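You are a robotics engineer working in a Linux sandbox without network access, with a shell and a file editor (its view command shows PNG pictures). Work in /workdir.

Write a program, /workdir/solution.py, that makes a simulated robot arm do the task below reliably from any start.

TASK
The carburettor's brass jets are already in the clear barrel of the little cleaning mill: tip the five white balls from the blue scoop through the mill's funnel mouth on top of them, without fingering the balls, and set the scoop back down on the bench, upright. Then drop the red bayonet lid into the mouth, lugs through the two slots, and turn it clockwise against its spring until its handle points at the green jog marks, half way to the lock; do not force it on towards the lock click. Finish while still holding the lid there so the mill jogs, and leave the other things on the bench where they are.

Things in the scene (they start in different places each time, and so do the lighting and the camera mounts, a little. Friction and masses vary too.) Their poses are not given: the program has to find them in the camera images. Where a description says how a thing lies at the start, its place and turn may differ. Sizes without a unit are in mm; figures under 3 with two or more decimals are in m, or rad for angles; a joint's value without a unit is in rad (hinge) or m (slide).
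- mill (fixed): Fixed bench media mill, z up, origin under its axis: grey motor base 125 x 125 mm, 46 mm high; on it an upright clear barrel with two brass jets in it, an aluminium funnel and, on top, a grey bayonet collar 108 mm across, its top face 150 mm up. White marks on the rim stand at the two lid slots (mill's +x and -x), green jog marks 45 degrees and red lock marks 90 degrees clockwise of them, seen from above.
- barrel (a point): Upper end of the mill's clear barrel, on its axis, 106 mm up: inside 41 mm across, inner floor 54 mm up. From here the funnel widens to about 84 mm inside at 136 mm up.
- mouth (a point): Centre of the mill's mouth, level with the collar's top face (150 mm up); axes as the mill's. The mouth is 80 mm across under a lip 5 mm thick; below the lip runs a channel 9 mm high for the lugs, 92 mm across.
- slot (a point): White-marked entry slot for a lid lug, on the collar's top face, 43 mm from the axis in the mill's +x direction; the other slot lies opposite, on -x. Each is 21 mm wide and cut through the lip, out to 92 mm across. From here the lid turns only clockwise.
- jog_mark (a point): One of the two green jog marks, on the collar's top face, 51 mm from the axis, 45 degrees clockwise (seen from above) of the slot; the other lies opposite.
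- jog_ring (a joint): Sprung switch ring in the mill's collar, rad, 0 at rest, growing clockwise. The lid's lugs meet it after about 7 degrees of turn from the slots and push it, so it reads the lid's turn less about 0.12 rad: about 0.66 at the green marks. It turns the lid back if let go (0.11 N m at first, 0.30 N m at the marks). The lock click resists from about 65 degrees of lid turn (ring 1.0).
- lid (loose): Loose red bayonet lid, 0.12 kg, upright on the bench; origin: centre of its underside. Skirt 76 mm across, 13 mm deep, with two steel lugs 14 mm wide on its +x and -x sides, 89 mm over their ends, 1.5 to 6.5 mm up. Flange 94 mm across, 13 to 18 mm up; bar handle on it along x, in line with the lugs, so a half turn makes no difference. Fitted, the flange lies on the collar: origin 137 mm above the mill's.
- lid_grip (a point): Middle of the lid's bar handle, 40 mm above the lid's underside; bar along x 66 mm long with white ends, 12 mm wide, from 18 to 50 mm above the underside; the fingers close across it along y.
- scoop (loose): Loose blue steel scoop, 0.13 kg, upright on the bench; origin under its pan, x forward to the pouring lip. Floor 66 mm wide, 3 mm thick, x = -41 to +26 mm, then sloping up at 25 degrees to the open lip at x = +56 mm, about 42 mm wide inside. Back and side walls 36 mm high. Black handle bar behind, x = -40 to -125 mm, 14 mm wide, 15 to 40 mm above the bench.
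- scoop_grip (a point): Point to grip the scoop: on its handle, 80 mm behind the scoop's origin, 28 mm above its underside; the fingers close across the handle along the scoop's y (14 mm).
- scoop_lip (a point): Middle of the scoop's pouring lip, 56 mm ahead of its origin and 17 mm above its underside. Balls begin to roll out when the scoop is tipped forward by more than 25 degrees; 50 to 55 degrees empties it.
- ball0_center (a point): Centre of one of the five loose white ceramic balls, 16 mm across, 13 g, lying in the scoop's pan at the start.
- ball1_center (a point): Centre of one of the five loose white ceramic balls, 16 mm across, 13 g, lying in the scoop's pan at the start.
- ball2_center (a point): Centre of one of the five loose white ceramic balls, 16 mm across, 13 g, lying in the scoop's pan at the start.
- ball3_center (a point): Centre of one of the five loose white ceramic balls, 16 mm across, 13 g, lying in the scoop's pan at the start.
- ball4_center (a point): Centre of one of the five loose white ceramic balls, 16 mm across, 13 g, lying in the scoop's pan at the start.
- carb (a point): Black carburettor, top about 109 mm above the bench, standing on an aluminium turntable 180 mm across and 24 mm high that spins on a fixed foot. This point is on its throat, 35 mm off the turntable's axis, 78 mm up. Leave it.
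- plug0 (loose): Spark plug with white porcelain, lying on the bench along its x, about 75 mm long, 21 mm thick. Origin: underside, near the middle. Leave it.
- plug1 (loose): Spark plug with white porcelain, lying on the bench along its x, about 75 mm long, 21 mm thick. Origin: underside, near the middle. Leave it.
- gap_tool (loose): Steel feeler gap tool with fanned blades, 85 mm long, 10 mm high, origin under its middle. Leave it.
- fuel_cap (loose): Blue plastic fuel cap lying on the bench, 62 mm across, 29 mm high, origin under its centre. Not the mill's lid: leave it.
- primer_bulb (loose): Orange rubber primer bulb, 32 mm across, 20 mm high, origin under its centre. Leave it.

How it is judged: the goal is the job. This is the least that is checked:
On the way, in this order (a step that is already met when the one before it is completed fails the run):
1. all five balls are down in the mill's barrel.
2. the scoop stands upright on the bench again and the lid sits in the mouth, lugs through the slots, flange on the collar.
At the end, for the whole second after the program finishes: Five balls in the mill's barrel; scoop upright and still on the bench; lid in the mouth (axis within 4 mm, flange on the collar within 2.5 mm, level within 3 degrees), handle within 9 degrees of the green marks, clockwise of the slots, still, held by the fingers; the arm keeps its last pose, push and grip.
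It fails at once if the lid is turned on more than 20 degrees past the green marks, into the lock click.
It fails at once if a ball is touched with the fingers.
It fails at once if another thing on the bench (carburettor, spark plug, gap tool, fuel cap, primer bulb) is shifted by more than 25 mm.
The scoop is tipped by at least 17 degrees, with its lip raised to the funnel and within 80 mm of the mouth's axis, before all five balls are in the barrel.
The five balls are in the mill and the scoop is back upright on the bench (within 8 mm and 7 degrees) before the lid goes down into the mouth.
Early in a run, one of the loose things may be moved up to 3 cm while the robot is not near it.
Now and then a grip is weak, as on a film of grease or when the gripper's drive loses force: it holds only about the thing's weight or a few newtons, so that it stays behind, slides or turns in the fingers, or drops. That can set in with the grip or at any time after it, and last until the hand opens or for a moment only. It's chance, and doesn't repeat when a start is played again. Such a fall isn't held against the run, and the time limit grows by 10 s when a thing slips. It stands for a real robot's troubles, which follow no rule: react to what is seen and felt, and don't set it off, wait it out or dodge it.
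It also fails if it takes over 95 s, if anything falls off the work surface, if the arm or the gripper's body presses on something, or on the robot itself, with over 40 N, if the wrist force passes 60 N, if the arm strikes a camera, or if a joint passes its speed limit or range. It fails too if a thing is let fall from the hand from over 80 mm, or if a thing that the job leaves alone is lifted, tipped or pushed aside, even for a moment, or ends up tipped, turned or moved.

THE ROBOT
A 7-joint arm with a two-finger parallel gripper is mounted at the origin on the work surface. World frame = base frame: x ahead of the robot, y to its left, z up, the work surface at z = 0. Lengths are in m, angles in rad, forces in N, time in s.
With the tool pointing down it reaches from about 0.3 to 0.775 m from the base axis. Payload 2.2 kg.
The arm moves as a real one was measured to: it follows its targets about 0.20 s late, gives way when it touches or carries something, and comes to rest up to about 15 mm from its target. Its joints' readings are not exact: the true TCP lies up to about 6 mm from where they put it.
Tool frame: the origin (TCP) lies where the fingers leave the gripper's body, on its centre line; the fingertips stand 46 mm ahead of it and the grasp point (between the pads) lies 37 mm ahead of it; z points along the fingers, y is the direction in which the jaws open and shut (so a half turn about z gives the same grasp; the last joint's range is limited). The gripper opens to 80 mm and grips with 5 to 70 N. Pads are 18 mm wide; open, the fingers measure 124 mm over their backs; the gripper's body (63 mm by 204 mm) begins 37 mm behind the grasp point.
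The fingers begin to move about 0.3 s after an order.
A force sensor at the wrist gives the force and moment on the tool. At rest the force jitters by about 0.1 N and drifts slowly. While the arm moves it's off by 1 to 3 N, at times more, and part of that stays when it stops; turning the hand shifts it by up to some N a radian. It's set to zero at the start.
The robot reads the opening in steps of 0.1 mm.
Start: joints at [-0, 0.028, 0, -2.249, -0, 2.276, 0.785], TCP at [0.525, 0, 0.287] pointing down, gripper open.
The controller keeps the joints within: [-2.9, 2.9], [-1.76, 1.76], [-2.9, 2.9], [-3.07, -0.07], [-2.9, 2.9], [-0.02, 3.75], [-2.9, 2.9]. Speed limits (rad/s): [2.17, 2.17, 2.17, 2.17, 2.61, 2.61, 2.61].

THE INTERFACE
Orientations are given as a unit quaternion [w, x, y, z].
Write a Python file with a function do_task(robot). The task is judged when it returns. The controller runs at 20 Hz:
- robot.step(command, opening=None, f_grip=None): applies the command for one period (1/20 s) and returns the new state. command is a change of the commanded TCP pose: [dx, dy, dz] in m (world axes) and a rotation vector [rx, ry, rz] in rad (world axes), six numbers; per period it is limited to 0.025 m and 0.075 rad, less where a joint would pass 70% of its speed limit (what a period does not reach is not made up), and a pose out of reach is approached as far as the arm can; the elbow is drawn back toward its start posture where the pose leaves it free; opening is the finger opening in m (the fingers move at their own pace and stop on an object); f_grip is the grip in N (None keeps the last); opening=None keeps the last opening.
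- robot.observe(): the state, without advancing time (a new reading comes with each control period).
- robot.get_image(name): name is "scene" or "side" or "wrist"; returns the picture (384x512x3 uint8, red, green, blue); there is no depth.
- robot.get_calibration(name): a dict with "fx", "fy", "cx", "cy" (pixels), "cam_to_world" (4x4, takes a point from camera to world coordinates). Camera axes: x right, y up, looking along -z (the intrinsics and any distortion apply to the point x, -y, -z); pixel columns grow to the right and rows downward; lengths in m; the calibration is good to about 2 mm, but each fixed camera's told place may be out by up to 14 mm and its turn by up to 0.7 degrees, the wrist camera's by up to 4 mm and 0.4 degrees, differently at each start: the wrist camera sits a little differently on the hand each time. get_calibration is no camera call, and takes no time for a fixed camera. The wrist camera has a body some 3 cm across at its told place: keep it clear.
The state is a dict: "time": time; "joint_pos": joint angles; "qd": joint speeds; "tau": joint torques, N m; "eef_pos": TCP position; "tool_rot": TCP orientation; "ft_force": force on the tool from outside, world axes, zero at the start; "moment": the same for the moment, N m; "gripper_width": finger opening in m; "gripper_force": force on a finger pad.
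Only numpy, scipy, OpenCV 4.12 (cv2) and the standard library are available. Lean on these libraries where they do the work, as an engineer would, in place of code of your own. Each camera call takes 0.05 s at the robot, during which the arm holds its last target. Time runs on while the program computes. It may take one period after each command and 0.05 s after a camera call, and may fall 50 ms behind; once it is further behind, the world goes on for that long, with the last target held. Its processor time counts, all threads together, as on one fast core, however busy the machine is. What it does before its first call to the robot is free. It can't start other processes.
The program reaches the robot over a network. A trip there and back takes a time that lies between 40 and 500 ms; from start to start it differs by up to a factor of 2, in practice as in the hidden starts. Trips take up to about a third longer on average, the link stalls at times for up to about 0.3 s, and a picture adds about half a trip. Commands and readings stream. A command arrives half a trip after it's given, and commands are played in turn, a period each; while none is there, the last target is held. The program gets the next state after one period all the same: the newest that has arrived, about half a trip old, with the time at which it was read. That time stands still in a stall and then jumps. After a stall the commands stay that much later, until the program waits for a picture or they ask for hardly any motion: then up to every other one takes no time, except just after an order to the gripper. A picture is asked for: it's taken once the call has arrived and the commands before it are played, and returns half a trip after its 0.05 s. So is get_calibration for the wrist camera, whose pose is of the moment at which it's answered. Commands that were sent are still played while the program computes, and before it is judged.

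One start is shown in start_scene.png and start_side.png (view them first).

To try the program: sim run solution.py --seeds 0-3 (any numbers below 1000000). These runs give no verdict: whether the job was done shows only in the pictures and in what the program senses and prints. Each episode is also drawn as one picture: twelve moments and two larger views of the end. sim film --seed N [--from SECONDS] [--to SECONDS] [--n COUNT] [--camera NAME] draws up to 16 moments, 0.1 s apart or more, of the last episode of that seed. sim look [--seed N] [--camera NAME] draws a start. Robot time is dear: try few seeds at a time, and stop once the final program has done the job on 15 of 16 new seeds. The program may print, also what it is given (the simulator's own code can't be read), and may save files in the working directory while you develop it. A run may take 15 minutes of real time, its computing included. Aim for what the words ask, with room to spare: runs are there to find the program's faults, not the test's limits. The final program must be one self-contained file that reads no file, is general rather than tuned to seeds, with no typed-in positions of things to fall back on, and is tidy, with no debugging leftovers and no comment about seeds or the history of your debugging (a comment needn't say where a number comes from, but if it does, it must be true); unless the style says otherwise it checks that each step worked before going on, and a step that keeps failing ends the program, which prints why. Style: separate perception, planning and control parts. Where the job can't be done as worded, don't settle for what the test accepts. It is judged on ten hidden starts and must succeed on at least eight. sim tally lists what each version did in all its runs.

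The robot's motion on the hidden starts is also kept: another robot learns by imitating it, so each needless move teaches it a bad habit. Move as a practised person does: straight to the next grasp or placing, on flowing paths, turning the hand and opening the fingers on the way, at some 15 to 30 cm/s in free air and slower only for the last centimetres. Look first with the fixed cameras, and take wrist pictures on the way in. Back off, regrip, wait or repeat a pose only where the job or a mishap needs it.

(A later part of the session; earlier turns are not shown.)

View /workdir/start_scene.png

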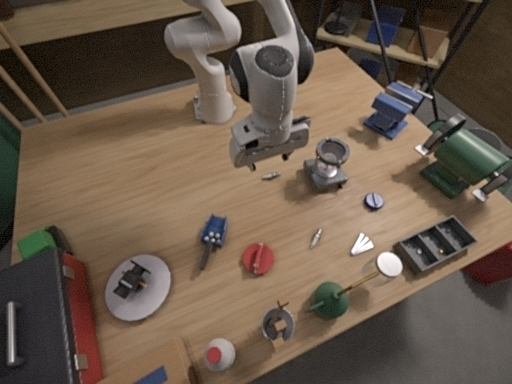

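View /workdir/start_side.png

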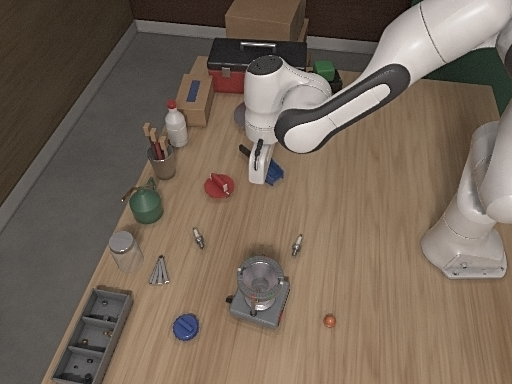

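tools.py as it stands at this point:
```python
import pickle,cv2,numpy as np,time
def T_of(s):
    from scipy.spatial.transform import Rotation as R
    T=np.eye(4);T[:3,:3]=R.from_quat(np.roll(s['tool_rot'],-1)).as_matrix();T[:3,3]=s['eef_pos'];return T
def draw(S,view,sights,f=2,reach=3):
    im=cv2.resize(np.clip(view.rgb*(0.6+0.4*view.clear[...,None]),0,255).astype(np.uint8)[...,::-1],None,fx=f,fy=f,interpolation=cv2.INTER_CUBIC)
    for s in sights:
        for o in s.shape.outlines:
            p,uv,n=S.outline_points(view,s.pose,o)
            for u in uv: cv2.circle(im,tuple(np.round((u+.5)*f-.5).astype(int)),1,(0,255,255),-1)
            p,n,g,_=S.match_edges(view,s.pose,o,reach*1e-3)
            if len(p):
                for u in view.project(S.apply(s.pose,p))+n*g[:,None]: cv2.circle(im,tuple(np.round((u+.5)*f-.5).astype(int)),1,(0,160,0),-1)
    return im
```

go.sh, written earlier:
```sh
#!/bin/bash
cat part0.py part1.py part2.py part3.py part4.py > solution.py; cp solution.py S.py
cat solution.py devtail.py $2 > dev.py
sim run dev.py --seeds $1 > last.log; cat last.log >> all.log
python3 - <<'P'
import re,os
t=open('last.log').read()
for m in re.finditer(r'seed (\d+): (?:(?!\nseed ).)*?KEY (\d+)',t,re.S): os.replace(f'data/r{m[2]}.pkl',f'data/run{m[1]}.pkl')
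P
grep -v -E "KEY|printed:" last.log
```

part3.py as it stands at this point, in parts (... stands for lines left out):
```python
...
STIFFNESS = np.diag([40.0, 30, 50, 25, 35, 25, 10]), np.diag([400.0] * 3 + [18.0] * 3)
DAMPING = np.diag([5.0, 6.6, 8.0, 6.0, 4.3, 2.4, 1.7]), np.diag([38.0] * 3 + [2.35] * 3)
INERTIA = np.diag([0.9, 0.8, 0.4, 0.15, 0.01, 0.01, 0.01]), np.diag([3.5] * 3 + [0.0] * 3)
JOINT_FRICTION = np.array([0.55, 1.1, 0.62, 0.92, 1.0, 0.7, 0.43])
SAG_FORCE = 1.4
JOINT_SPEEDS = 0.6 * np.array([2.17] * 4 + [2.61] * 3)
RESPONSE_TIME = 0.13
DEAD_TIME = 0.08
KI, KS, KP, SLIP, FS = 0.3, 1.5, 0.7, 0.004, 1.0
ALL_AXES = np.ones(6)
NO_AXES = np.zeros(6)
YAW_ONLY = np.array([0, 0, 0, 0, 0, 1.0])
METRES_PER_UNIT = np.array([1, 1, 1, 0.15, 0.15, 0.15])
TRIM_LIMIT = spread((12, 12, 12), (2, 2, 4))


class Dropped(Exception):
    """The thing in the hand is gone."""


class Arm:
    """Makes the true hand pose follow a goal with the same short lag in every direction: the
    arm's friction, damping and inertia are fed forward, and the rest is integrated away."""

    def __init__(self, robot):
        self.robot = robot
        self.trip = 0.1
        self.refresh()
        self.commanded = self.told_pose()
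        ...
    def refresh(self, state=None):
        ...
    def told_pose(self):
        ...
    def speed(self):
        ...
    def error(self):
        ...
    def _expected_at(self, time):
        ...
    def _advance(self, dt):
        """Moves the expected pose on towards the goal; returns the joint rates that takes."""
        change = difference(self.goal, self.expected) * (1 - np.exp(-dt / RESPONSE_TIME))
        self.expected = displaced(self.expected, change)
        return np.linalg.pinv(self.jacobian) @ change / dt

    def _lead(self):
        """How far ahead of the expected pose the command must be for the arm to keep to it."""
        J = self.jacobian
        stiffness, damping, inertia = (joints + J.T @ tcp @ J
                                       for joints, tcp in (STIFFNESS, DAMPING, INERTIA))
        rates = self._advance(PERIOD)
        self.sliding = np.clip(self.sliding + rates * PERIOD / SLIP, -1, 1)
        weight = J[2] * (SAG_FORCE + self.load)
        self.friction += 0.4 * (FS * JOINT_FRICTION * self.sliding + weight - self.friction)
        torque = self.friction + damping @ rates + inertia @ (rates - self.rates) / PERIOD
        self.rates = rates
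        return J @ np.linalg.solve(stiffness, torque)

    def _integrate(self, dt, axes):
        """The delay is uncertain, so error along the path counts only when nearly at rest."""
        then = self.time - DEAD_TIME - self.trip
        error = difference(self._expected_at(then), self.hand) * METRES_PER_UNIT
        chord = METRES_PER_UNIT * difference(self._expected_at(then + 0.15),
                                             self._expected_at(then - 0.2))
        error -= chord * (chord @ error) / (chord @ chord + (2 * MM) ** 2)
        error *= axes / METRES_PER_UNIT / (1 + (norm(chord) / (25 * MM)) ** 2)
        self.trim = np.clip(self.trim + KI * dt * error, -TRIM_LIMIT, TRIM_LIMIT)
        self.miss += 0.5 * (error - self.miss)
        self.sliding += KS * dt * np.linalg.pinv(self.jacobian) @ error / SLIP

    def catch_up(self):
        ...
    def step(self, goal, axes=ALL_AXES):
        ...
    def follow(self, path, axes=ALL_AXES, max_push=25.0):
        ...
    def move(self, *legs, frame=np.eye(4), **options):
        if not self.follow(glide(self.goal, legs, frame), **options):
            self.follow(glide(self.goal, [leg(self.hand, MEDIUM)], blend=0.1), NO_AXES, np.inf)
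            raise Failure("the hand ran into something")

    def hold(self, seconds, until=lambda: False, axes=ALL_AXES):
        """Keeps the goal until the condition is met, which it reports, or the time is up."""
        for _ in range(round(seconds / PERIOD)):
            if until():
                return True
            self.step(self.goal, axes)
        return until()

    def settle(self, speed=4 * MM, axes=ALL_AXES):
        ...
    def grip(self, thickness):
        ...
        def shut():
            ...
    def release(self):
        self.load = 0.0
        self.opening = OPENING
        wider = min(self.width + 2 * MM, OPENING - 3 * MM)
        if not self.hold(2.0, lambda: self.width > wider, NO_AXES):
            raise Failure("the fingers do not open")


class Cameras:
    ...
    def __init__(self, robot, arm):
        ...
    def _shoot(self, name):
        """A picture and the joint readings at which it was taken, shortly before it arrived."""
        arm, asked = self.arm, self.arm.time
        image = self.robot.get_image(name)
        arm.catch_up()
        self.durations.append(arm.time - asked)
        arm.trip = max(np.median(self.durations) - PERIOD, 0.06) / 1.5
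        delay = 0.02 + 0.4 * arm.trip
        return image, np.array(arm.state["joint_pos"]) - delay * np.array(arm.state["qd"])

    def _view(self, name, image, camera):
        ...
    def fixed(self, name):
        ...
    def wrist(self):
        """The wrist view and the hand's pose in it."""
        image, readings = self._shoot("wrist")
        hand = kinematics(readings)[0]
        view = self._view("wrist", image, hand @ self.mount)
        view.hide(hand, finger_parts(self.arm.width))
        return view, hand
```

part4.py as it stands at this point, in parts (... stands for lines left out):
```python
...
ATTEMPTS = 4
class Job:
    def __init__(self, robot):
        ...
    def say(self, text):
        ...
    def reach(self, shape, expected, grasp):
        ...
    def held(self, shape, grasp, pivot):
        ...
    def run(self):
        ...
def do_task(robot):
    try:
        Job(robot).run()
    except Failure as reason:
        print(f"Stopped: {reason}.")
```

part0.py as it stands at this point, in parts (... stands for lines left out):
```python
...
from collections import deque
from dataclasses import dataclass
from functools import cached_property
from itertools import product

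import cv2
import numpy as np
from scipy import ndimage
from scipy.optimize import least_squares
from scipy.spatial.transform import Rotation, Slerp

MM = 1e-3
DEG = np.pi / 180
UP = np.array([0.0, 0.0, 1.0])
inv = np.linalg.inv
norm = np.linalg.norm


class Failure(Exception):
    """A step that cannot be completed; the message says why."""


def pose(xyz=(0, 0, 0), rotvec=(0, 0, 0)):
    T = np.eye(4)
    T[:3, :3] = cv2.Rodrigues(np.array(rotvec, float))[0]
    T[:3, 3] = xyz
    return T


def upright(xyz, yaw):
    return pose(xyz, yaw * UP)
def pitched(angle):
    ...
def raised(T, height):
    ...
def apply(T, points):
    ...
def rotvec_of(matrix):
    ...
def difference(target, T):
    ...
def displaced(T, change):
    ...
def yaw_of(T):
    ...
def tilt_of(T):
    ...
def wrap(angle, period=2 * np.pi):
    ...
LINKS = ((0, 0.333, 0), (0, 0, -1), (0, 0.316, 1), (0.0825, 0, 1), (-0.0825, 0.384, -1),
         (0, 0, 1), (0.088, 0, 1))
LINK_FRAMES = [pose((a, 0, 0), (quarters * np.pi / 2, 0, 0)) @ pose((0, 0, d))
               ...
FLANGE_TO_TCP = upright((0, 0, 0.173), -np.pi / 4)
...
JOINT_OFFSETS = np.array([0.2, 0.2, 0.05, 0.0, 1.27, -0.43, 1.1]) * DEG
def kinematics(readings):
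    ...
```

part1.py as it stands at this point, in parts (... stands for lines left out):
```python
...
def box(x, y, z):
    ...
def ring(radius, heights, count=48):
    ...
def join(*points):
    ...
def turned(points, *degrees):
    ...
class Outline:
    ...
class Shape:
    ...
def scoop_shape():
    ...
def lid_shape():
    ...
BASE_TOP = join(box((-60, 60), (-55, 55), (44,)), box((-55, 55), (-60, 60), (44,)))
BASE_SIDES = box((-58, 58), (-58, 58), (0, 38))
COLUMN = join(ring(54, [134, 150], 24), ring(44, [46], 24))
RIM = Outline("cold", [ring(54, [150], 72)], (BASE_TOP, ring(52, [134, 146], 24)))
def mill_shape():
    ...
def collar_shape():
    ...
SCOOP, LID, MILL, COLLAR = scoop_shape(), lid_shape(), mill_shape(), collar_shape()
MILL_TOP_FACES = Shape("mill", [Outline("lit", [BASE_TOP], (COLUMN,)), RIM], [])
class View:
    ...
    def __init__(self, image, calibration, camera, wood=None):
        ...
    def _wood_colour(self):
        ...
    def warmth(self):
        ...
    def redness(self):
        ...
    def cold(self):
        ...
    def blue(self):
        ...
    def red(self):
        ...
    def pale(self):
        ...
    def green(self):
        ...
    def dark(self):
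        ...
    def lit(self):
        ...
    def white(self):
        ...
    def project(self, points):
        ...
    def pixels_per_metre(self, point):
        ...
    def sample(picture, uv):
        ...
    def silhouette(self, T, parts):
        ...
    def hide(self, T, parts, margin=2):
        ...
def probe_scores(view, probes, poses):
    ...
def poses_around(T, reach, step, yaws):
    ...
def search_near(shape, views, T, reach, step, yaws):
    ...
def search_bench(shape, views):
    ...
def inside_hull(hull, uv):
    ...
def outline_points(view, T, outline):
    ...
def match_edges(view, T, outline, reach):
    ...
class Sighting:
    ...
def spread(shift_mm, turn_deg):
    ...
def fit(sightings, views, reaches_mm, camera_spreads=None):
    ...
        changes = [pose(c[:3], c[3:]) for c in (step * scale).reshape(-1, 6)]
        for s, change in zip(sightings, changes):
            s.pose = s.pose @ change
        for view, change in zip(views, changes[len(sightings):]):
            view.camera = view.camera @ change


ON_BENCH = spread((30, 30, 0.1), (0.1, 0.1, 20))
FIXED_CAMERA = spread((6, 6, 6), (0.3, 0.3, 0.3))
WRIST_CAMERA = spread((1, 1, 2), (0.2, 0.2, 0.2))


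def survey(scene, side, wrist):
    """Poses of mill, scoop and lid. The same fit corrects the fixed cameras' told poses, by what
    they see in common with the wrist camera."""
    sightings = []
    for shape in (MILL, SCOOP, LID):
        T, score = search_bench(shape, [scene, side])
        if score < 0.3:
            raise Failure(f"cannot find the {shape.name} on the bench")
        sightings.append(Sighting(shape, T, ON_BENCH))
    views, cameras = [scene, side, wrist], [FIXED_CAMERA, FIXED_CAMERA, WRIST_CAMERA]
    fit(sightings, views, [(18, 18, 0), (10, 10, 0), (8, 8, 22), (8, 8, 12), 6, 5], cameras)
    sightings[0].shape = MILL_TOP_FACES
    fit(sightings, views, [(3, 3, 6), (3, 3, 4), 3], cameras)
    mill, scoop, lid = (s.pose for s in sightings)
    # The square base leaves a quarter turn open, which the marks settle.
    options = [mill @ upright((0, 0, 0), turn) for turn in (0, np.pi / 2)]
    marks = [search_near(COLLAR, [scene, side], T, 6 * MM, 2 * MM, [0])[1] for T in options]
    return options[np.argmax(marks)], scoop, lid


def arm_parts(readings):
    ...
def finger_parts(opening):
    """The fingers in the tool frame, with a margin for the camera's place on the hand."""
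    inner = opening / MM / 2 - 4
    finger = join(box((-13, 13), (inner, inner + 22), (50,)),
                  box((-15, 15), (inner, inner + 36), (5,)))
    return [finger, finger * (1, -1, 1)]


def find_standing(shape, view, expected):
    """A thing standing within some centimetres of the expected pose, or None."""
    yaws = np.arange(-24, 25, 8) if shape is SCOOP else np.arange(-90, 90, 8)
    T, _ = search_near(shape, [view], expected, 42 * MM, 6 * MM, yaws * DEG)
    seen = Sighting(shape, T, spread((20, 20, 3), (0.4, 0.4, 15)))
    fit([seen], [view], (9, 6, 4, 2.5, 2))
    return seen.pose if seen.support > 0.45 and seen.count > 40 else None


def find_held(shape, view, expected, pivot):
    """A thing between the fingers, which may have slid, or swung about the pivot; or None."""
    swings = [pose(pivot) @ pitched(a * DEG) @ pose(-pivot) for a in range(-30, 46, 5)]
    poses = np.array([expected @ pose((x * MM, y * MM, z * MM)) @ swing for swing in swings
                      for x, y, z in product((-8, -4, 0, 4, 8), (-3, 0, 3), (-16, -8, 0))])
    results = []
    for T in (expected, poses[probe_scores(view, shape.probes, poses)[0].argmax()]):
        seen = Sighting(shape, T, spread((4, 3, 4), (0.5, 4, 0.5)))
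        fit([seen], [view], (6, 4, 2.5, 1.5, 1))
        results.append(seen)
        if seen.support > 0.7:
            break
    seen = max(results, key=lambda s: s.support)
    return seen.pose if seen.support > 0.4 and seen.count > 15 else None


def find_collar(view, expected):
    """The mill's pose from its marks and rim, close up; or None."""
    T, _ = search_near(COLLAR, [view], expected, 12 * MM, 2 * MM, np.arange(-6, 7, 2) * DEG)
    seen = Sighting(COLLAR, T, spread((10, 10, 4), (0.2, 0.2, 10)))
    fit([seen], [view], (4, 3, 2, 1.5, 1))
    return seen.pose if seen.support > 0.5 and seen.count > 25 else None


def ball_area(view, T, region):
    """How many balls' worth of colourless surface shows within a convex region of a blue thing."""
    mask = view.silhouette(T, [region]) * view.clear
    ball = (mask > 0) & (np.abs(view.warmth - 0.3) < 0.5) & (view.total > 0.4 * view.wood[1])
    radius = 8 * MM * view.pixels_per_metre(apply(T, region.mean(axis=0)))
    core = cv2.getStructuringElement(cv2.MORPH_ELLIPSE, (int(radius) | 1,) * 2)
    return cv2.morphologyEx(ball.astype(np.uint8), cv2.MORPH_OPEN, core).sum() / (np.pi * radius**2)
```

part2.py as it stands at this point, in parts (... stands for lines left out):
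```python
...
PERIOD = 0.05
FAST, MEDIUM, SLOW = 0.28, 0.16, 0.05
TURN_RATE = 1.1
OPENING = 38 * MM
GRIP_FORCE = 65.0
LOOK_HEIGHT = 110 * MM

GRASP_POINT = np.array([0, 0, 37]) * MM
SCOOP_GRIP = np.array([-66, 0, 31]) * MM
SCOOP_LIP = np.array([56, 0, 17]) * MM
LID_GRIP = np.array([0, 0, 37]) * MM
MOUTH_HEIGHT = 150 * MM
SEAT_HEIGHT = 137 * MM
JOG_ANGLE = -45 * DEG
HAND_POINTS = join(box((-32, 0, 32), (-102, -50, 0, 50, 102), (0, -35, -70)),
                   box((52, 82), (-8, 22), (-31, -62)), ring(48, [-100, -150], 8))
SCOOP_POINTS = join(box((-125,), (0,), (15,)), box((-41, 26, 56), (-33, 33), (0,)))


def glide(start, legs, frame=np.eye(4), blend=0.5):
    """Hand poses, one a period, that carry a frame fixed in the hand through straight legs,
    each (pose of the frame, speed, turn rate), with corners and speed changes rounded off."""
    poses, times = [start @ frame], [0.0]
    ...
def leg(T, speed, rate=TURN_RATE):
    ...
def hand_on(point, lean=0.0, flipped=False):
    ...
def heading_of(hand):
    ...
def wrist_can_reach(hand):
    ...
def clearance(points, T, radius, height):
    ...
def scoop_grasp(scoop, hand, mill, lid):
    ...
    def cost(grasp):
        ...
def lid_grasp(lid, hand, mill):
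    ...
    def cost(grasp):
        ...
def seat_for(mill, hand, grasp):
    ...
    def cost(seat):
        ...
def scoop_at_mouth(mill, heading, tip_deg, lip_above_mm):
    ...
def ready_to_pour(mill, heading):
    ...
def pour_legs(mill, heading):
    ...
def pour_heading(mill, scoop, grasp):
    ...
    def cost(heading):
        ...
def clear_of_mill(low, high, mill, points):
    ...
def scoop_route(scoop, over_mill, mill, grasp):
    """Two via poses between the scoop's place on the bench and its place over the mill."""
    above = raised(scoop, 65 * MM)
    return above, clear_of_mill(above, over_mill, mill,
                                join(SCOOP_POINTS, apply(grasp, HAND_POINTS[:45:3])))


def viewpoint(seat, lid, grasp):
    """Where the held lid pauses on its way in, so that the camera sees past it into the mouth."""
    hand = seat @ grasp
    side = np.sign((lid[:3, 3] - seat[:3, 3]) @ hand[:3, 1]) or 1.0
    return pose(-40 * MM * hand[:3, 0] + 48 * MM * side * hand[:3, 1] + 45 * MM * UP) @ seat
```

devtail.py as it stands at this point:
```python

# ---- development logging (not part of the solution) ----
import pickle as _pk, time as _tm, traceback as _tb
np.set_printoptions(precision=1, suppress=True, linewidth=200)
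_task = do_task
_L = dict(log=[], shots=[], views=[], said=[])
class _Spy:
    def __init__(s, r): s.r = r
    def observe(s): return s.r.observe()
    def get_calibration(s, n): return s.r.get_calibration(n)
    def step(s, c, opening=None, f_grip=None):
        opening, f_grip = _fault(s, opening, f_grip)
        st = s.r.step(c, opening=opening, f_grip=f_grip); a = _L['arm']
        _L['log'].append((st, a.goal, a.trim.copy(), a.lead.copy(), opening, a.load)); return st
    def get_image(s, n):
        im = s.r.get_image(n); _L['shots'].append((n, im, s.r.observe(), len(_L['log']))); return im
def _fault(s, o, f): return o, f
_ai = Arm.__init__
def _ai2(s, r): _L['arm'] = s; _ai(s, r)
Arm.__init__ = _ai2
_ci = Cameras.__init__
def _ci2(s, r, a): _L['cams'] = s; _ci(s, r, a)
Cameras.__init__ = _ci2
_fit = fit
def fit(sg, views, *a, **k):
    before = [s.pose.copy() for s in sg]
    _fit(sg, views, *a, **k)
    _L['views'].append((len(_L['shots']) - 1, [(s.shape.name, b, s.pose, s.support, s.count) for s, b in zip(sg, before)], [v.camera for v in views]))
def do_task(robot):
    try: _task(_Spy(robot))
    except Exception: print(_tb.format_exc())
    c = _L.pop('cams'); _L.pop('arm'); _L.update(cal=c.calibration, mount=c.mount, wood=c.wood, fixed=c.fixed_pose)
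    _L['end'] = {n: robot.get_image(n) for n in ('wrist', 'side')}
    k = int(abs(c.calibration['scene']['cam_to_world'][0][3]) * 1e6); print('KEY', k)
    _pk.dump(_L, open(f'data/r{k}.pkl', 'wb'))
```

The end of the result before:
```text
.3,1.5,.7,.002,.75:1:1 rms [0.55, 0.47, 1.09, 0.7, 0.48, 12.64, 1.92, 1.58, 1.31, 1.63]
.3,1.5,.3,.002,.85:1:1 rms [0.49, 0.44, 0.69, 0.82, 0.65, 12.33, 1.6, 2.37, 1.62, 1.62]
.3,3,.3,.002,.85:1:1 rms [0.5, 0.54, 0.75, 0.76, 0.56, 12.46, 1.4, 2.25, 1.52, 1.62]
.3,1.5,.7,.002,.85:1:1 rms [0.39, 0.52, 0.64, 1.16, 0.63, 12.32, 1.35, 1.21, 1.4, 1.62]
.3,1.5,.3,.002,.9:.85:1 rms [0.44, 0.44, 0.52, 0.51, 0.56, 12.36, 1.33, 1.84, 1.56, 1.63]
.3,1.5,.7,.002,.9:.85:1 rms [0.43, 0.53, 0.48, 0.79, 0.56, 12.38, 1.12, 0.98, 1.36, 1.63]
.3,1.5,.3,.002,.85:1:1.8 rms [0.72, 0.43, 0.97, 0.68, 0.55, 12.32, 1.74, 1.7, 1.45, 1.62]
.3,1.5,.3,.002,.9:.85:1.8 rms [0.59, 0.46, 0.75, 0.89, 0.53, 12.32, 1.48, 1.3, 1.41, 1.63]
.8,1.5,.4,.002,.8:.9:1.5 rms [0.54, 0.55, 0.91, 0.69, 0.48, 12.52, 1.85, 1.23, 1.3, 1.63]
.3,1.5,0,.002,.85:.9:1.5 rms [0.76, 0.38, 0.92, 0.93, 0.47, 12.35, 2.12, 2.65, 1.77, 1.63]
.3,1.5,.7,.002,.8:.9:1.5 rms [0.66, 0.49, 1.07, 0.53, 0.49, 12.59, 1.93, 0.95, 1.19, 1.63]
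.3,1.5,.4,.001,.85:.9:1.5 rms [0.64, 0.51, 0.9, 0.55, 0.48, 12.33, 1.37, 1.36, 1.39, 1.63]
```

```bash
cd /workdir; python3 - <<'E'
from tools import *
o=[]
for k,(x,y) in ((0,(155,135)),(5,(330,125))):
    L=pickle.load(open(f'data/run{k}.pkl','rb')); im=L['shots'][-2][1]
    o.append(cv2.resize(im[y-60:y+60,x-60:x+60,::-1],None,fx=6,fy=6,interpolation=cv2.INTER_CUBIC))
cv2.imwrite('m.png',np.hstack(o))
E
sim film --seed 5 --from 8.8 --to 11.4 --n 12 --camera side
```

View /workdir/m.png

```text
picture: /workdir/pics/part_0_5.png
```

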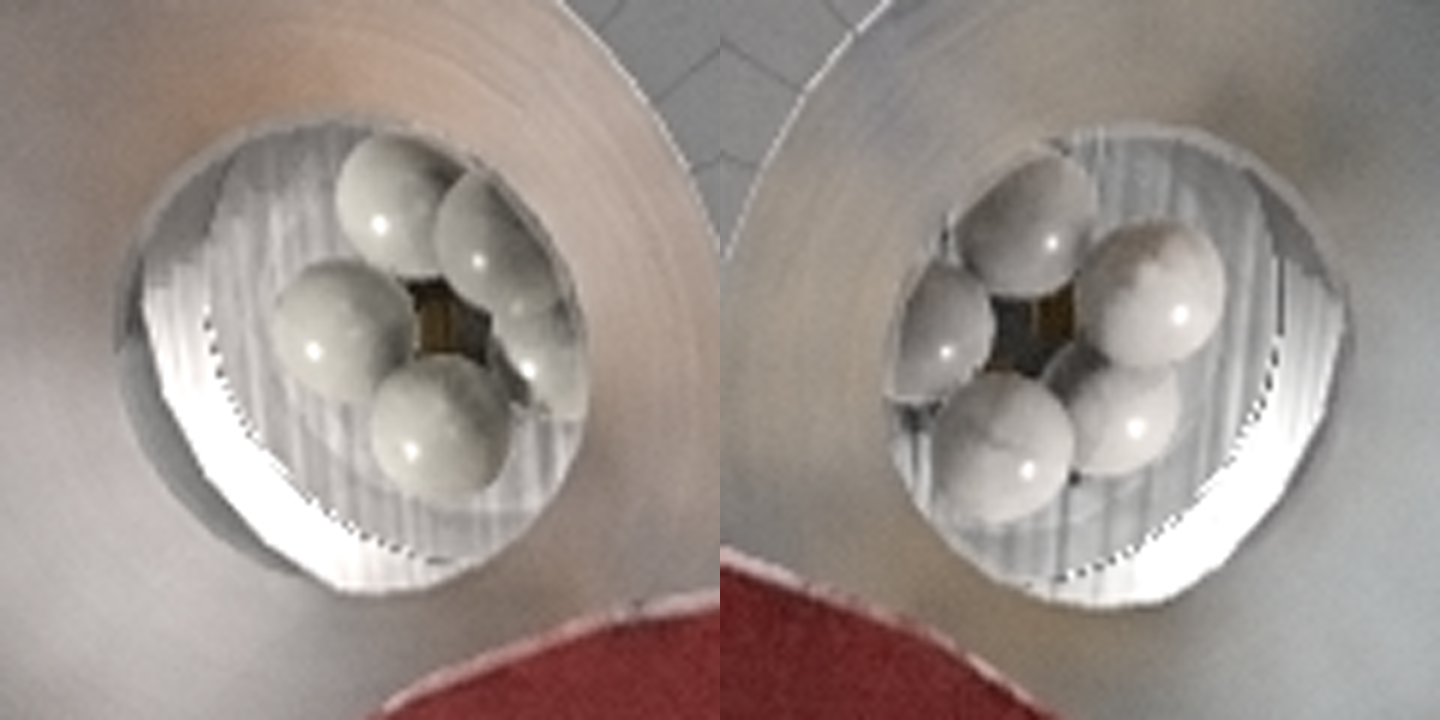

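```bash
cd /workdir; cat > part3.py <<'E'
# ---------------------------------------------------------------------------------------
# Control
# ---------------------------------------------------------------------------------------

# The arm as a spring, a damper and a mass, each with a part in the joints and a part at the TCP.
# Damping and friction are a little under their measured values, as too much lead overshoots.
STIFFNESS = np.diag([40.0, 30, 50, 25, 35, 25, 10]), np.diag([400.0] * 3 + [18.0] * 3)
DAMPING = np.diag([4.3, 5.8, 7.0, 5.2, 3.7, 2.1, 1.5]), np.diag([33.0] * 3 + [2.0] * 3)
INERTIA = np.diag([1.1, 0.9, 0.5, 0.2, 0.01, 0.01, 0.01]), np.diag([4.0] * 3 + [0.0] * 3)
JOINT_FRICTION = np.array([0.48, 0.96, 0.54, 0.8, 0.87, 0.61, 0.4])
FRICTION_TRAVEL = 0.002
SAG_FORCE = 1.4
JOINT_SPEEDS = 0.6 * np.array([2.17] * 4 + [2.61] * 3)
RESPONSE_TIME = 0.13
DEAD_TIME = 0.08
METRES_PER_UNIT = np.array([1, 1, 1, 0.15, 0.15, 0.15])
TRIM_LIMIT = spread((12, 12, 12), (2, 2, 4))

# Which axes are corrected; a hand that rests on something must not fight it.
FREE = np.ones(6)
TOUCHING = np.zeros(6)
TWISTING = np.array([0, 0, 0, 0, 0, 1.0])


class Arm:
    """Makes the true hand pose follow a goal with the same short lag in every direction: the
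    arm's friction, damping and inertia are fed forward, and the rest is corrected by feedback."""

    def __init__(self, robot):
        self.robot = robot
        self.trip = 0.1
        self.read(robot.observe())
        self.commanded = self.told_pose()
        self.goal = self.expected = self.hand
        self.history = deque([(self.time, self.hand)], maxlen=40)
        self.rates, self.sliding, self.drag = np.zeros((3, 7))
        self.trim, self.miss = np.zeros((2, 6))
        self.order = None
        self.load = 0.0

    def read(self, state):
        self.state = state
        self.time = state["time"]
        self.width = state["gripper_width"]
        self.force = np.array(state["ft_force"])
        self.hand, self.jacobian, _ = kinematics(np.array(state["joint_pos"]))
        self.to_joints = np.linalg.pinv(self.jacobian)

    def told_pose(self):
        turn = Rotation.from_quat(np.roll(self.state["tool_rot"], -1))
        return pose(self.state["eef_pos"], turn.as_rotvec())

    def _expected_at(self, time):
        return min(self.history, key=lambda entry: abs(entry[0] - time))[1]

    def _advance(self, dt):
        """Moves the expected pose on towards the goal; returns the joint rates that takes."""
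        change = difference(self.goal, self.expected) * (1 - np.exp(-dt / RESPONSE_TIME))
        self.expected = displaced(self.expected, change)
        return self.to_joints @ change / dt

    def _lead(self, axes):
        """How far ahead of the expected pose the command must be for the arm to keep to it."""
        J = self.jacobian
        stiffness, damping, inertia = (joints + J.T @ tcp @ J
                                       for joints, tcp in (STIFFNESS, DAMPING, INERTIA))
        rates = self._advance(PERIOD)
        moving = np.r_[np.full(6, axes.all()), axes[5]]
        wanted = moving * (rates + 2.0 * self.to_joints @ self.miss)
        self.sliding = np.clip(self.sliding + wanted * PERIOD / FRICTION_TRAVEL, -1, 1)
        weight = J[2] * (SAG_FORCE + self.load)
        self.drag += 0.4 * (JOINT_FRICTION * self.sliding + weight - self.drag)
        torque = self.drag + damping @ rates + inertia @ (rates - self.rates) / PERIOD
        self.rates = rates
        return J @ np.linalg.solve(stiffness, torque)

    def _compare(self, dt, axes):
        """The delay is uncertain, so error along the path counts only when nearly at rest."""
        then = self.time - DEAD_TIME - self.trip
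        error = difference(self._expected_at(then), self.hand) * METRES_PER_UNIT
        chord = METRES_PER_UNIT * difference(self._expected_at(then + 0.15),
                                             self._expected_at(then - 0.2))
        error -= chord * (chord @ error) / (chord @ chord + (2 * MM) ** 2)
        error *= axes / METRES_PER_UNIT / (1 + (norm(chord) / (25 * MM)) ** 2)
        self.miss += 0.5 * (error - self.miss)
        self.trim = np.clip(self.trim + 0.5 * dt * error, -TRIM_LIMIT, TRIM_LIMIT)

    def catch_up(self):
        """After a pause in the commands, in which the arm went on towards the last one."""
        before = self.time
        self.read(self.robot.observe())
        self._advance(max(self.time - before, PERIOD))
        self.rates = np.zeros(7)
        self.history.append((self.time - DEAD_TIME - self.trip, self.expected))

    def step(self, goal, axes=FREE):
        """One period towards the goal."""
        self.goal = goal
        misreading = difference(self.told_pose(), self.hand)
        offset = self._lead(axes) + self.trim + 0.4 * self.miss + misreading
        self.history.append((self.time, self.expected))
        change = difference(displaced(self.expected, offset), self.commanded)
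        joint_share = np.abs(self.to_joints @ change) / (JOINT_SPEEDS * PERIOD)
        change /= max(1, norm(change[:3]) / 0.024, norm(change[3:]) / 0.072, joint_share.max())
        self.commanded = displaced(self.commanded, change)
        before, order, self.order = self.time, self.order, None
        force = None if order is None else GRIP_FORCE
        self.read(self.robot.step(change, opening=order, f_grip=force))
        self._compare(min(self.time - before, 0.1), axes)
        if self.load and self.width < 6 * MM:
            self.load = 0.0
            raise Mishap("it slipped out of the fingers")

    def follow(self, path, axes=FREE, max_push=20.0):
        """Runs a path. If something pushes back too hard, yields to it and returns False."""
        rest = self.force
        for goal in path:
            self.step(goal, axes)
            if norm(self.force - rest) > max_push:
                for retreat in glide(self.goal, [leg(self.hand, FAST)], blend=0.1):
                    self.step(retreat, TOUCHING)
                return False
        return True

    def move(self, *legs, frame=np.eye(4), axes=FREE):
        if not self.follow(glide(self.goal, legs, frame), axes):
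            raise Mishap("the hand ran into something")

    def hold(self, seconds, until=lambda: False, axes=FREE):
        """Keeps the goal until the condition is met, which it reports, or the time is up."""
        for _ in range(round(seconds / PERIOD)):
            if until():
                return True
            self.step(self.goal, axes)
        return until()

    def settle(self, speed, axes=FREE):
        self.hold(self.trip, axes=axes)
        self.hold(1.0, lambda: norm(self.jacobian @ self.state["qd"] * METRES_PER_UNIT) < speed,
                  axes)

    def gripping(self, thickness):
        """Whether the fingers lie flat on a bar of that thickness and press on it."""
        return (abs(self.width - thickness) < 1.3 * MM
                and self.state["gripper_force"] > 0.4 * GRIP_FORCE)

    def close_on(self, thickness, *legs):
        """Moves in and shuts the fingers, which start late enough to be ordered on the way."""
        path = glide(self.goal, legs) if legs else []
        arrived = self.follow(path[:-4])
        if arrived:
            self.order = 0.0
            arrived = self.follow(path[-4:])
        self.hold(0.25)
        if not (arrived and self.hold(1.0 + self.trip, lambda: self.gripping(thickness), TOUCHING)):
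            raise Mishap("the fingers did not get a firm grip")

    def release(self):
        self.load = 0.0
        self.order = OPENING
        wider = min(self.width + MM, OPENING - 3 * MM)
        if not self.hold(2.5, lambda: self.width > wider, TOUCHING):
            raise Failure("the fingers do not open")


class Cameras:
    """Takes pictures and pairs each with the best known camera pose."""

    def __init__(self, robot, arm):
        self.robot, self.arm = robot, arm
        self.calibration = {n: robot.get_calibration(n) for n in ("scene", "side", "wrist")}
        arm.catch_up()
        self.fixed_pose = {n: self.calibration[n]["cam_to_world"] for n in ("scene", "side")}
        self.mount = inv(arm.told_pose()) @ self.calibration["wrist"]["cam_to_world"]
        self.wood = {}
        self.durations = []

    def _shoot(self, name):
        """A picture and the joint readings at which it was taken, shortly before it arrived."""
        arm, asked = self.arm, self.arm.time
        image = self.robot.get_image(name)
        arm.catch_up()
        self.durations.append(arm.time - asked)
        arm.trip = max(np.median(self.durations) - PERIOD, 0.06) / 1.5
        delay = 0.02 + 0.4 * arm.trip
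        return image, np.array(arm.state["joint_pos"]) - delay * np.array(arm.state["qd"])

    def _view(self, name, image, camera):
        view = View(image, self.calibration[name], camera, self.wood.get(name))
        self.wood[name] = view.wood
        return view

    def fixed(self, name):
        image, readings = self._shoot(name)
        view = self._view(name, image, self.fixed_pose[name])
        view.hide(np.eye(4), arm_parts(readings), 3)
        return view

    def wrist(self):
        """The wrist view and the hand's pose in it."""
        image, readings = self._shoot("wrist")
        hand = kinematics(readings)[0]
        view = self._view("wrist", image, hand @ self.mount)
        view.hide(hand, finger_parts(self.arm.width))
        return view, hand


E
cat > part4.py <<'E'
# ---------------------------------------------------------------------------------------
# The task
# ---------------------------------------------------------------------------------------

ATTEMPTS = 4
SCOOP_HANDLE, LID_HANDLE = 14 * MM, 12 * MM
FULL_SCOOP_WEIGHT, SCOOP_WEIGHT, LID_WEIGHT = 1.9, 1.3, 1.2


class Job:
    """The steps of the job. A "held" pose is that of the thing in the hand's frame."""

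    def __init__(self, robot):
        self.arm = Arm(robot)
        self.cameras = Cameras(robot, self.arm)
        scene, side = self.cameras.fixed("scene"), self.cameras.fixed("side")
        self.mill, self.scoop, self.lid = survey(scene, side, self.cameras.wrist()[0])
        self.cameras.fixed_pose = {"scene": scene.camera, "side": side.camera}
        self.poured = False
        self.balls_seen = False

    def say(self, text):
        print(f"{self.arm.time:5.1f} s: {text}")

    def run(self):
        self.keep_trying("emptying the scoop", self.empty_scoop, self.recover_scoop)
        self.say("the scoop is empty and back on the bench")
        self.keep_trying("fitting the lid", self.fit_lid, self.recover_lid)
        self.say("the lid is held at the green marks")

    def keep_trying(self, name, step, recover):
        for attempts_left in reversed(range(ATTEMPTS)):
            try:
                return step()
            except Mishap as mishap:
                self.say(f"{name}: {mishap}")
                if not attempts_left or self.arm.load:
                    raise Failure(f"{name} keeps failing: {mishap}") from None
                recover()

    def look_from_above(self, shape, expected, grasp):
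        """Goes to a point above the grasp, narrowing the fingers, and finds the thing there."""
        arm = self.arm
        arm.order = OPENING
        arm.move(*legs_over_mill(arm.goal, raised(expected @ grasp, LOOK_HEIGHT), self.mill))
        view, _ = self.cameras.wrist()
        T = find_standing(shape, view, expected)
        if T is None:
            raise Mishap(f"the {shape.name} is not standing where it should be")
        return T, view

    def take(self, hand, thickness):
        self.arm.close_on(thickness, leg(raised(hand, 42 * MM), MEDIUM),
                          leg(raised(hand, 14 * MM), 2 * SLOW), leg(hand, SLOW))

    def let_go_and_find(self, shape, last_place):
        """After a mishap: a thing that is still under the hand is left to the wrist camera, and
        any other is searched for with the fixed cameras."""
        arm = self.arm
        arm.release()
        height = max(arm.goal[2, 3], last_place[2, 3] + 70 * MM + LOOK_HEIGHT)
        arm.move(leg(raised(arm.goal, height - arm.goal[2, 3]), FAST))
        if norm(arm.goal[:2, 3] - last_place[:2, 3]) < 0.12:
            T = find_standing(shape, self.cameras.wrist()[0], last_place)
            if T is not None:
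                return T
        T, score = search_bench(shape, [self.cameras.fixed("scene"), self.cameras.fixed("side")])
        if score < MIN_BENCH_SCORE:
            raise Failure(f"the {shape.name} is lost, or no longer stands upright on the bench")
        return T

    # The scoop

    def empty_scoop(self):
        arm = self.arm
        grasp = scoop_grasp(self.scoop, arm.goal, self.mill, self.lid)
        self.scoop, view = self.look_from_above(SCOOP, self.scoop, grasp)
        while not self.poured or balls_in_pan(view, self.scoop):
            if self.poured:
                self.poured = False
                raise Mishap("a ball stayed in the scoop")
            grasp = scoop_grasp(self.scoop, arm.goal, self.mill, self.lid)
            self.take(self.scoop @ grasp, SCOOP_HANDLE)
            self.lift_scoop(inv(grasp))
            self.pour(grasp)
            self.scoop, view = self.look_from_above(SCOOP, self.scoop, grasp)

    def recover_scoop(self):
        self.scoop = self.let_go_and_find(SCOOP, self.scoop)

    def scoop_in_hand(self, held):
        """The scoop's pose in the hand, if the camera shows that it has slipped; else None."""
        view, hand = self.cameras.wrist()
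        T = find_held(SCOOP, view, hand @ held, SCOOP_GRIP)
        if T is None or not has_slipped(inv(hand @ held) @ T, SCOOP_GRIP):
            return None
        return inv(hand) @ T

    def lift_scoop(self, held):
        """Lifts it just clear, where a weak grip shows before any ball can roll out."""
        arm = self.arm
        arm.load = FULL_SCOOP_WEIGHT
        arm.move(leg(raised(self.scoop, 25 * MM), 0.09), frame=held)
        if self.scoop_in_hand(held) is not None or not arm.gripping(SCOOP_HANDLE):
            self.set_scoop_down(held)
            raise Mishap("the scoop turned in the fingers")

    def pour(self, grasp):
        arm, mill, held = self.arm, self.mill, inv(grasp)
        heading = pour_heading(mill, self.scoop, grasp)
        ready = ready_to_pour(mill, heading)
        above, via = scoop_route(self.scoop, ready, mill, grasp)
        arm.move(leg(above, MEDIUM), leg(via, FAST), leg(ready, 0.2), frame=held)
        slipped = self.scoop_in_hand(held)
        if slipped is not None:
            self.say("the scoop has shifted in the fingers; pouring with it as it lies")
            held = slipped
        arm.move(*pour_legs(mill, heading), frame=held)
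        arm.load = SCOOP_WEIGHT
        arm.hold(0.25)
        self.poured = True
        self.set_scoop_down(held, leg(scoop_at_mouth(mill, heading, 30, 38), MEDIUM, 0.9),
                            leg(ready, FAST, 0.9), leg(via, FAST), leg(above, FAST))

    def set_scoop_down(self, held, *way):
        arm = self.arm
        legs = [*way, leg(raised(self.scoop, 15 * MM), MEDIUM),
                leg(raised(self.scoop, -2 * MM), SLOW)]
        arm.follow(glide(arm.goal, legs, held), max_push=12.0)
        if (arm.goal @ held)[2, 3] > self.scoop[2, 3] + 45 * MM:
            raise Failure("the scoop struck something on its way back")
        arm.release()

    # The lid

    def fit_lid(self):
        arm = self.arm
        grasp = lid_grasp(self.lid, arm.goal, self.mill)
        self.lid, _ = self.look_from_above(LID, self.lid, grasp)
        self.take(self.lid @ grasp, LID_HANDLE)
        seat = seat_for(self.mill, arm.goal, grasp)
        held = inv(grasp)
        if not is_seated(self.lid, self.mill):
            arm.load = LID_WEIGHT
            arm.move(*lid_route(self.lid, seat, self.mill, grasp), frame=held)
            seat, held = self.insert(seat, held)
        self.turn(seat, held)

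    def recover_lid(self):
        over_mill = norm(self.arm.hand[:2, 3] - self.mill[:2, 3]) < 30 * MM
        place = raised(self.mill, SEAT_HEIGHT + 6 * MM) if over_mill else self.lid
        self.lid = self.let_go_and_find(LID, place)

    def lid_and_mill(self, held):
        """The lid's pose in the hand and the mill's pose, from one picture, so that the error
        of the camera's place on the hand drops out between them. Also returns the view."""
        view, hand = self.cameras.wrist()
        lid = find_held(LID, view, hand @ held, LID_GRIP)
        if lid is None:
            raise Failure("cannot make out the lid in the fingers")
        view.hide(lid, LID.outlines[0].parts, 3)
        mill = find_collar(view, self.mill)
        if mill is None:
            raise Failure("cannot make out the marks on the mill's collar")
        return inv(hand) @ lid, upright(mill[:3, 3], yaw_of(mill)), view

    def insert(self, seat, held):
        """Lowers the lid through the slots; returns its seat and its pose in the hand."""
        arm = self.arm
        for _ in range(ATTEMPTS):
            arm.settle(15 * MM)
            held, self.mill, view = self.lid_and_mill(held)
            if not self.balls_seen:
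                self.check_balls(view)
            seat = seat_for(self.mill, arm.goal, inv(held))
            path = glide(arm.goal, insertion_legs(arm.goal @ held, seat), held)
            rim = np.argmax((path @ held)[:, 2, 3] < seat[2, 3] + 11 * MM)
            arm.follow(path[:rim])
            if norm(difference(arm.hand @ held, seat)[:2]) > 1.2 * MM:
                arm.hold(0.4, lambda: norm(difference(arm.hand @ held, seat)[:2]) < 1.2 * MM)
            if arm.follow(path[rim:], TOUCHING, max_push=12.0) and arm.hold(
                    0.6 + arm.trip, lambda: is_seated(arm.hand @ held, self.mill), TOUCHING):
                arm.load = 0.0
                return seat, held
            self.say("the lid caught on the rim")
            arm.move(leg(raised(seat, 26 * MM), 2 * SLOW), frame=held)
        raise Failure("the lid will not go into the mouth")

    def check_balls(self, view):
        count = balls_in_barrel(view, self.mill)
        self.say(f"{count} balls can be seen in the barrel")
        self.balls_seen = True

    def turn(self, seat, held):
        """Turns the seated lid to the green marks, pressing lightly, and checks that it is there."""
        arm = self.arm
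        pressed, angle = raised(seat, -PRESS), JOG_ANGLE
        for _ in range(ATTEMPTS):
            arm.move(leg(pressed @ upright((0, 0, 0), angle), SLOW, 0.75), frame=held, axes=TWISTING)
            arm.settle(8 * MM, TWISTING)
            now, mill, _ = self.lid_and_mill(held)
            lid = arm.hand @ now
            short = wrap(yaw_of(mill) + JOG_ANGLE - yaw_of(lid), np.pi)
            seated, firm = is_seated(lid, mill), arm.gripping(LID_HANDLE)
            if seated and firm and abs(short) < 4 * DEG:
                return
            if seated and firm:
                angle = JOG_ANGLE + np.clip(angle + short - JOG_ANGLE, -8 * DEG, 8 * DEG)
                continue
            # Let go only where the spring no longer pushes.
            arm.move(leg(pressed, SLOW, 0.75), frame=held, axes=TWISTING)
            if not seated:
                raise Mishap("the lid does not sit on the collar")
            self.say("the grip on the lid gave way; gripping again")
            arm.release()
            arm.close_on(LID_HANDLE)
        raise Failure("the lid will not stay at the green marks")


def do_task(robot):
    try:
        Job(robot).run()
    except (Failure, Mishap) as reason:
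        print(f"Stopped: {reason}.")
E
python3 - <<'E'
s=open('part0.py').read()
s=s.replace('''    """A step that cannot be completed; the message says why."""
''','''    """A step that cannot be completed; the message says why."""


class Mishap(Exception):
    """Something went wrong that another attempt may put right."""
''').replace("from scipy.optimize import least_squares\n","")
open('part0.py','w').write(s)
s=open('part1.py').read()
s=s.replace("ON_BENCH = ","MIN_BENCH_SCORE = 0.7\nON_BENCH = ").replace("if score < 0.3:","if score < MIN_BENCH_SCORE:")
a=s.index("def find_standing"); b=s.index("def find_held")
s=s[:a]+'''def find_standing(shape, view, expected):
    """A thing standing upright within some centimetres of the expected pose, or None."""
    yaws = np.arange(-24, 25, 8) if shape is SCOOP else np.arange(-88, 90, 8)
    T, _ = search_near(shape, [view], expected, 42 * MM, 6 * MM, yaws * DEG)
    seen = Sighting(shape, T, spread((20, 20, 5), (0.4, 0.4, 15)))
    fit([seen], [view], (9, 6, 4, 2.5, 2))
    if seen.support < 0.45 or seen.count < 40:
        return None
    return upright(seen.pose[:3, 3], yaw_of(seen.pose))


'''+s[b:]
s=s.replace("if seen.support > 0.7:","if seen.support > 0.6:")
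a=s.index("def ball_area")
s=s[:a]+'''def balls_in_pan(view, scoop):
    """Whether a colourless patch of about a ball's size shows inside the blue pan."""
    pan = view.silhouette(scoop, [join(box((-34, 12), (-26, 26), (11, 30)),
                                       box((40,), (-18, 18), (17,)))])
    handle = view.silhouette(scoop, SCOOP.outlines[1].parts)
    ball = ((pan > handle) & (view.clear > 0) & (np.abs(view.warmth - 0.25) < 0.45)
            & (view.total > 0.5 * view.wood[1]))
    size = int(9 * MM * view.pixels_per_metre(scoop[:3, 3])) | 1
    core = cv2.getStructuringElement(cv2.MORPH_ELLIPSE, (size, size))
    return bool(cv2.erode(ball.astype(np.uint8), core).any())


def balls_in_barrel(view, mill):
    return 0


def has_slipped(change, pivot):
    """Whether a change of a held thing's pose is more than the camera's error."""
    return tilt_of(change) > 6 * DEG or norm(apply(change, pivot) - pivot) > 8 * MM


'''
s=s.replace('''    inner = opening / MM / 2 - 4
    finger = join(box((-13, 13), (inner, inner + 22), (50,)),
                  box((-15, 15), (inner, inner + 36), (5,)))''','''    inner = opening / MM / 2 - 4
    finger = join(box((-12, 12), (inner, inner + 20), (48,)),
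                  box((-14, 14), (inner, inner + 34), (5,)))''')
open('part1.py','w').write(s)
s=open('part2.py').read()
a=s.index("def viewpoint")
s=s[:a]+'''def legs_over_mill(start, goal, mill):
    """The empty hand's way: straight, unless its fingers would pass the mill too low."""
    change = difference(goal, start)
    shares = [share for share in np.linspace(0, 1, 21) if clearance(
        apply(displaced(start, change * share), join(HAND_POINTS, FINGERTIPS)),
        mill, 54 * MM, MOUTH_HEIGHT) < 10 * MM]
    if not shares:
        return [leg(goal, FAST)]
    vias = [displaced(start, change * share) for share in (shares[0] * 0.8, shares[-1])]
    return [*(leg(raised(T, max(MOUTH_HEIGHT + 75 * MM - T[2, 3], 0)), FAST) for T in vias),
            leg(goal, FAST)]


def lid_route(lid, seat, mill, grasp):
    """Up and over to a point short of the mouth, where the camera sees past the lid into it."""
    hand = seat @ grasp
    side = np.sign((lid[:3, 3] - seat[:3, 3]) @ hand[:3, 1]) or 1.0
    look = pose(MM * (-46 * hand[:3, 0] + 36 * side * hand[:3, 1] + 45 * UP)) @ seat
    above = raised(lid, 45 * MM)
    via = clear_of_mill(above, look, mill, ring(47, [0], 12))
    return [leg(above, MEDIUM), leg(via, FAST), leg(look, 0.2)]


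def insertion_legs(lid, seat):
    """Over the mouth, slowly down to the rim, and on until the flange is pressed on the collar."""
    over = min(lid[2, 3] - seat[2, 3], 36 * MM)
    return [leg(raised(seat, over), 0.12), leg(raised(seat, 24 * MM), SLOW),
            leg(raised(seat, 11 * MM), 0.03), leg(raised(seat, -PRESS), SLOW)]


def is_seated(lid, mill):
    offset = lid[:3, 3] - mill[:3, 3]
    return norm(offset[:2]) < 6 * MM and offset[2] < SEAT_HEIGHT + 3.5 * MM


'''
s=s.replace("JOG_ANGLE =","PRESS = 6 * MM\nJOG_ANGLE =").replace("SCOOP_POINTS =","FINGERTIPS = box((0,), (-30, 30), (46,))\nSCOOP_POINTS =")
open('part2.py','w').write(s)
s=open('devtail.py').read()
s=s.replace("a.lead.copy()","difference(a.commanded,a.expected)")
s=s.replace("def do_task(robot):",'''def _wrap(cls, name, fn):
    old = getattr(cls, name)
    def new(s, *a, **k):
        r = old(s, *a, **k); print('       #', '%.1f' % _L['arm'].time, name, fn(s, r, *a)); return r
    setattr(cls, name, new)
_wrap(Arm, 'close_on', lambda s, r, *a: difference(s.hand, s.goal) * 1e3)
_fh = find_held
def find_held(sh, v, e, p):
    T = _fh(sh, v, e, p); d = None if T is None else inv(e) @ T
    print('       # held', sh.name, None if T is None else np.r_[(apply(d, p) - p) * 1e3, rotvec_of(d) / DEG], [(round(f[1][0][3], 2), f[1][0][4]) for f in _L['views'] if f[0] == len(_L['shots']) - 1]); return T
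_fc = find_collar
def find_collar(v, e):
    T = _fc(v, e); f = _L['views'][-1]; print('       # collar', None if T is None else difference(T, e) * [1e3, 1e3, 1e3, 57, 57, 57], round(f[1][0][3], 2), f[1][0][4]); return T
_ins = Job.insert
def _ins2(s, seat, held):
    n = len(_L['log']); seat, held = _ins(s, seat, held)
    E = np.array([np.r_[difference(kinematics(g[0]['joint_pos'])[0] @ held, seat) * [1e3, 1e3, 1e3, 57, 57, 57], g[0]['ft_force']] for g in _L['log'][n:]])
    i = np.argmax(E[:, 2] < 13.5); print('       # at rim', E[i, :6], 'push', np.abs(E[i - 1:, 6:] - E[i - 6:i - 1, 6:].mean(0)).max(0)); return seat, held
Job.insert = _ins2
_wrap(Job, 'turn', lambda s, r, seat, held: (difference(s.arm.hand @ held, seat) * [1e3, 1e3, 1e3, 57.3, 57.3, 57.3], s.arm.force))
def do_task(robot):''')
open('devtail.py','w').write(s)
E
./go.sh 1-4
```

```text
seed 1: ran (29.52 s, 0.33 s of it while the program computed)
  peaks (forces smoothed over 0.04 s; joint_speed as a share of its limit): {'wrist_N': 8.97, 'joint_speed': 0.68}
           # 4.8 close_on [-0.2 -1.1  0.3 -4.6 -3.1 11.5]
           # held scoop [ 0.6  2.3  2.5 -0.   5.   0.2] [(0.61, 105)]
           # held scoop [0.7 2.3 1.2 0.1 3.5 0.3] [(0.73, 109)]
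     16.5 s: the scoop is empty and back on the bench
           # 20.4 close_on [ 0.3 -0.2  0.1 -1.3  0.6 -0.1]
           # held lid [-1.   2.5  0.7 -0.1 -0.5  0.1] [(0.88, 133)]
           # collar [-4.1  1.7  2.1 -0.  -0.   0.4] 0.84 207
     23.3 s: 0 balls can be seen in the barrel
           # at rim [ 0.7  0.6 12.8  0.1 -0.  -0. ] push [0.5 0.3 0.8]
           # held lid [-0.   0.4 -0.  -0.1  0.1  0.3] [(0.93, 140)]
           # collar [ 2.1  0.9 -0.8  0.  -0.1 -0.1] 0.8 119
           # 27.6 turn (array([  2.6,   0.7,  -1.2,  -0.7,  -1. , -43.4]), array([-4. , -1.3,  6.8]))
     27.6 s: the lid is held at the green marks
seed 2: ran (29.51 s, 0.45 s of it while the program computed)
  peaks (forces smoothed over 0.04 s; joint_speed as a share of its limit): {'wrist_N': 10.51, 'joint_speed': 0.7}
           # 4.7 close_on [ 2.3  1.5  3.5 -5.9  5.1  8.5]
           # held scoop [-0.6 -0.8  2.4 -0.1  2.   0.3] [(0.84, 124)]
           # held scoop [-0.6 -0.7  2.4 -0.1  2.   0.3] [(0.68, 100)]
     16.4 s: the scoop is empty and back on the bench
           # 20.4 close_on [ -0.    2.7  -3.3  -0.   -2.5 -10.6]
           # held lid [-6.  -0.8  2.8 -0.1 -1.5  0.2] [(0.81, 119)]
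           # collar [-2.5  2.3  1.1 -0.1 -0.1 -0.1] 0.74 188
     23.3 s: 0 balls can be seen in the barrel
           # at rim [ 0.2  0.7 12.9  0.1  0.   0.2] push [4.1 1.3 7.5]
           # held lid [ 0.5  0.3  0.5 -0.1  0.3 -0. ] [(0.72, 106)]
           # collar [ 0.8  2.5 -0.8 -0.  -0.1 -0.2] 0.81 112
           # 27.7 turn (array([  1.3,   2.5,  -1.9,  -0.9,  -0.8, -42.9]), array([-6.7, -0.6,  8.8]))
     27.7 s: the lid is held at the green marks
seed 3: ran (29.3 s, 0.33 s of it while the program computed)
  peaks (forces smoothed over 0.04 s; joint_speed as a share of its limit): {'wrist_N': 10.1, 'joint_speed': 0.57}
           # 4.8 close_on [-0.  -0.5  0.3 -7.2 -1.6  4.3]
           # held scoop [-0.5  0.6 -1.8  0.2 -1.3 -0.4] [(0.61, 38)]
           # held scoop [-0.4  0.9 -2.  -0.  -1.8  0. ] [(0.59, 36), (0.13, 12)]
     17.4 s: the scoop is empty and back on the bench
           # 20.7 close_on [-0.3 -0.1  0.8  1.6  0.6 -2.8]
           # held lid [-1.3 -0.7  0.1  0.1 -0.4  0.4] [(0.84, 127)]
           # collar [-1.1 -3.4  3.  -0.  -0.1  0.3] 0.8 196
     23.3 s: 0 balls can be seen in the barrel
           # at rim [ 0.5  1.5 13.2 -0.  -0.   0. ] push [0.5 0.6 0.3]
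           # held lid [-0.1  0.3 -0.2 -0.4 -0.4  0.2] [(0.79, 119)]
           # collar [-0.2 -0.3 -0.7 -0.  -0.1  0.1] 0.68 100
           # 27.5 turn (array([  0.2,  -0.6,  -1.7,  -0.3,  -0.6, -43.7]), array([-4.6, -3.2,  7.5]))
     27.5 s: the lid is held at the green marks
seed 4: ran (29.16 s, 0.34 s of it while the program computed)
  peaks (forces smoothed over 0.04 s; joint_speed as a share of its limit): {'wrist_N': 8.74, 'joint_speed': 0.63}
           # 5.5 close_on [-0.1 -0.1  0.3  5.  -1.9 -5.6]
           # held scoop [ 1.4 -0.3  1.6  0.   3.2  0.4] [(0.7, 103)]
           # held scoop [ 1.4 -0.2  0.7  0.3  2.2  0.1] [(0.79, 115)]
     16.3 s: the scoop is empty and back on the bench
           # 20.4 close_on [-0.5 -0.9  1.4 -3.6  0.8 11.2]
           # held lid [-0.7 -0.2 -0.6 -0.2 -2.   0.3] [(0.83, 126)]
           # collar [-1.4 -0.  -2.  -0.1 -0.1  0.4] 0.77 181
     23.1 s: 0 balls can be seen in the barrel
           # at rim [ 0.7 -0.6 13.2 -0.  -0.  -0.1] push [0.3 0.9 0.5]
           # held lid [ 0.4 -0.1 -0.5 -0.1  1.2  0.6] [(0.7, 106)]
           # collar [ 0.1 -0.4 -0.3 -0.  -0.1  0.1] 0.77 114
           # 27.4 turn (array([  0.3,  -0.3,  -0.7,  -0.2,   0.1, -43.7]), array([-3.8,  2.1,  7.8]))
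     27.4 s: the lid is held at the green marks
seed 1 drawn, picture: /workdir/pics/film_36_1.png
seed 2 drawn, picture: /workdir/pics/film_36_2.png
seed 3 drawn, picture: /workdir/pics/film_36_3.png
seed 4 drawn, picture: /workdir/pics/film_36_4.png
4 run
```

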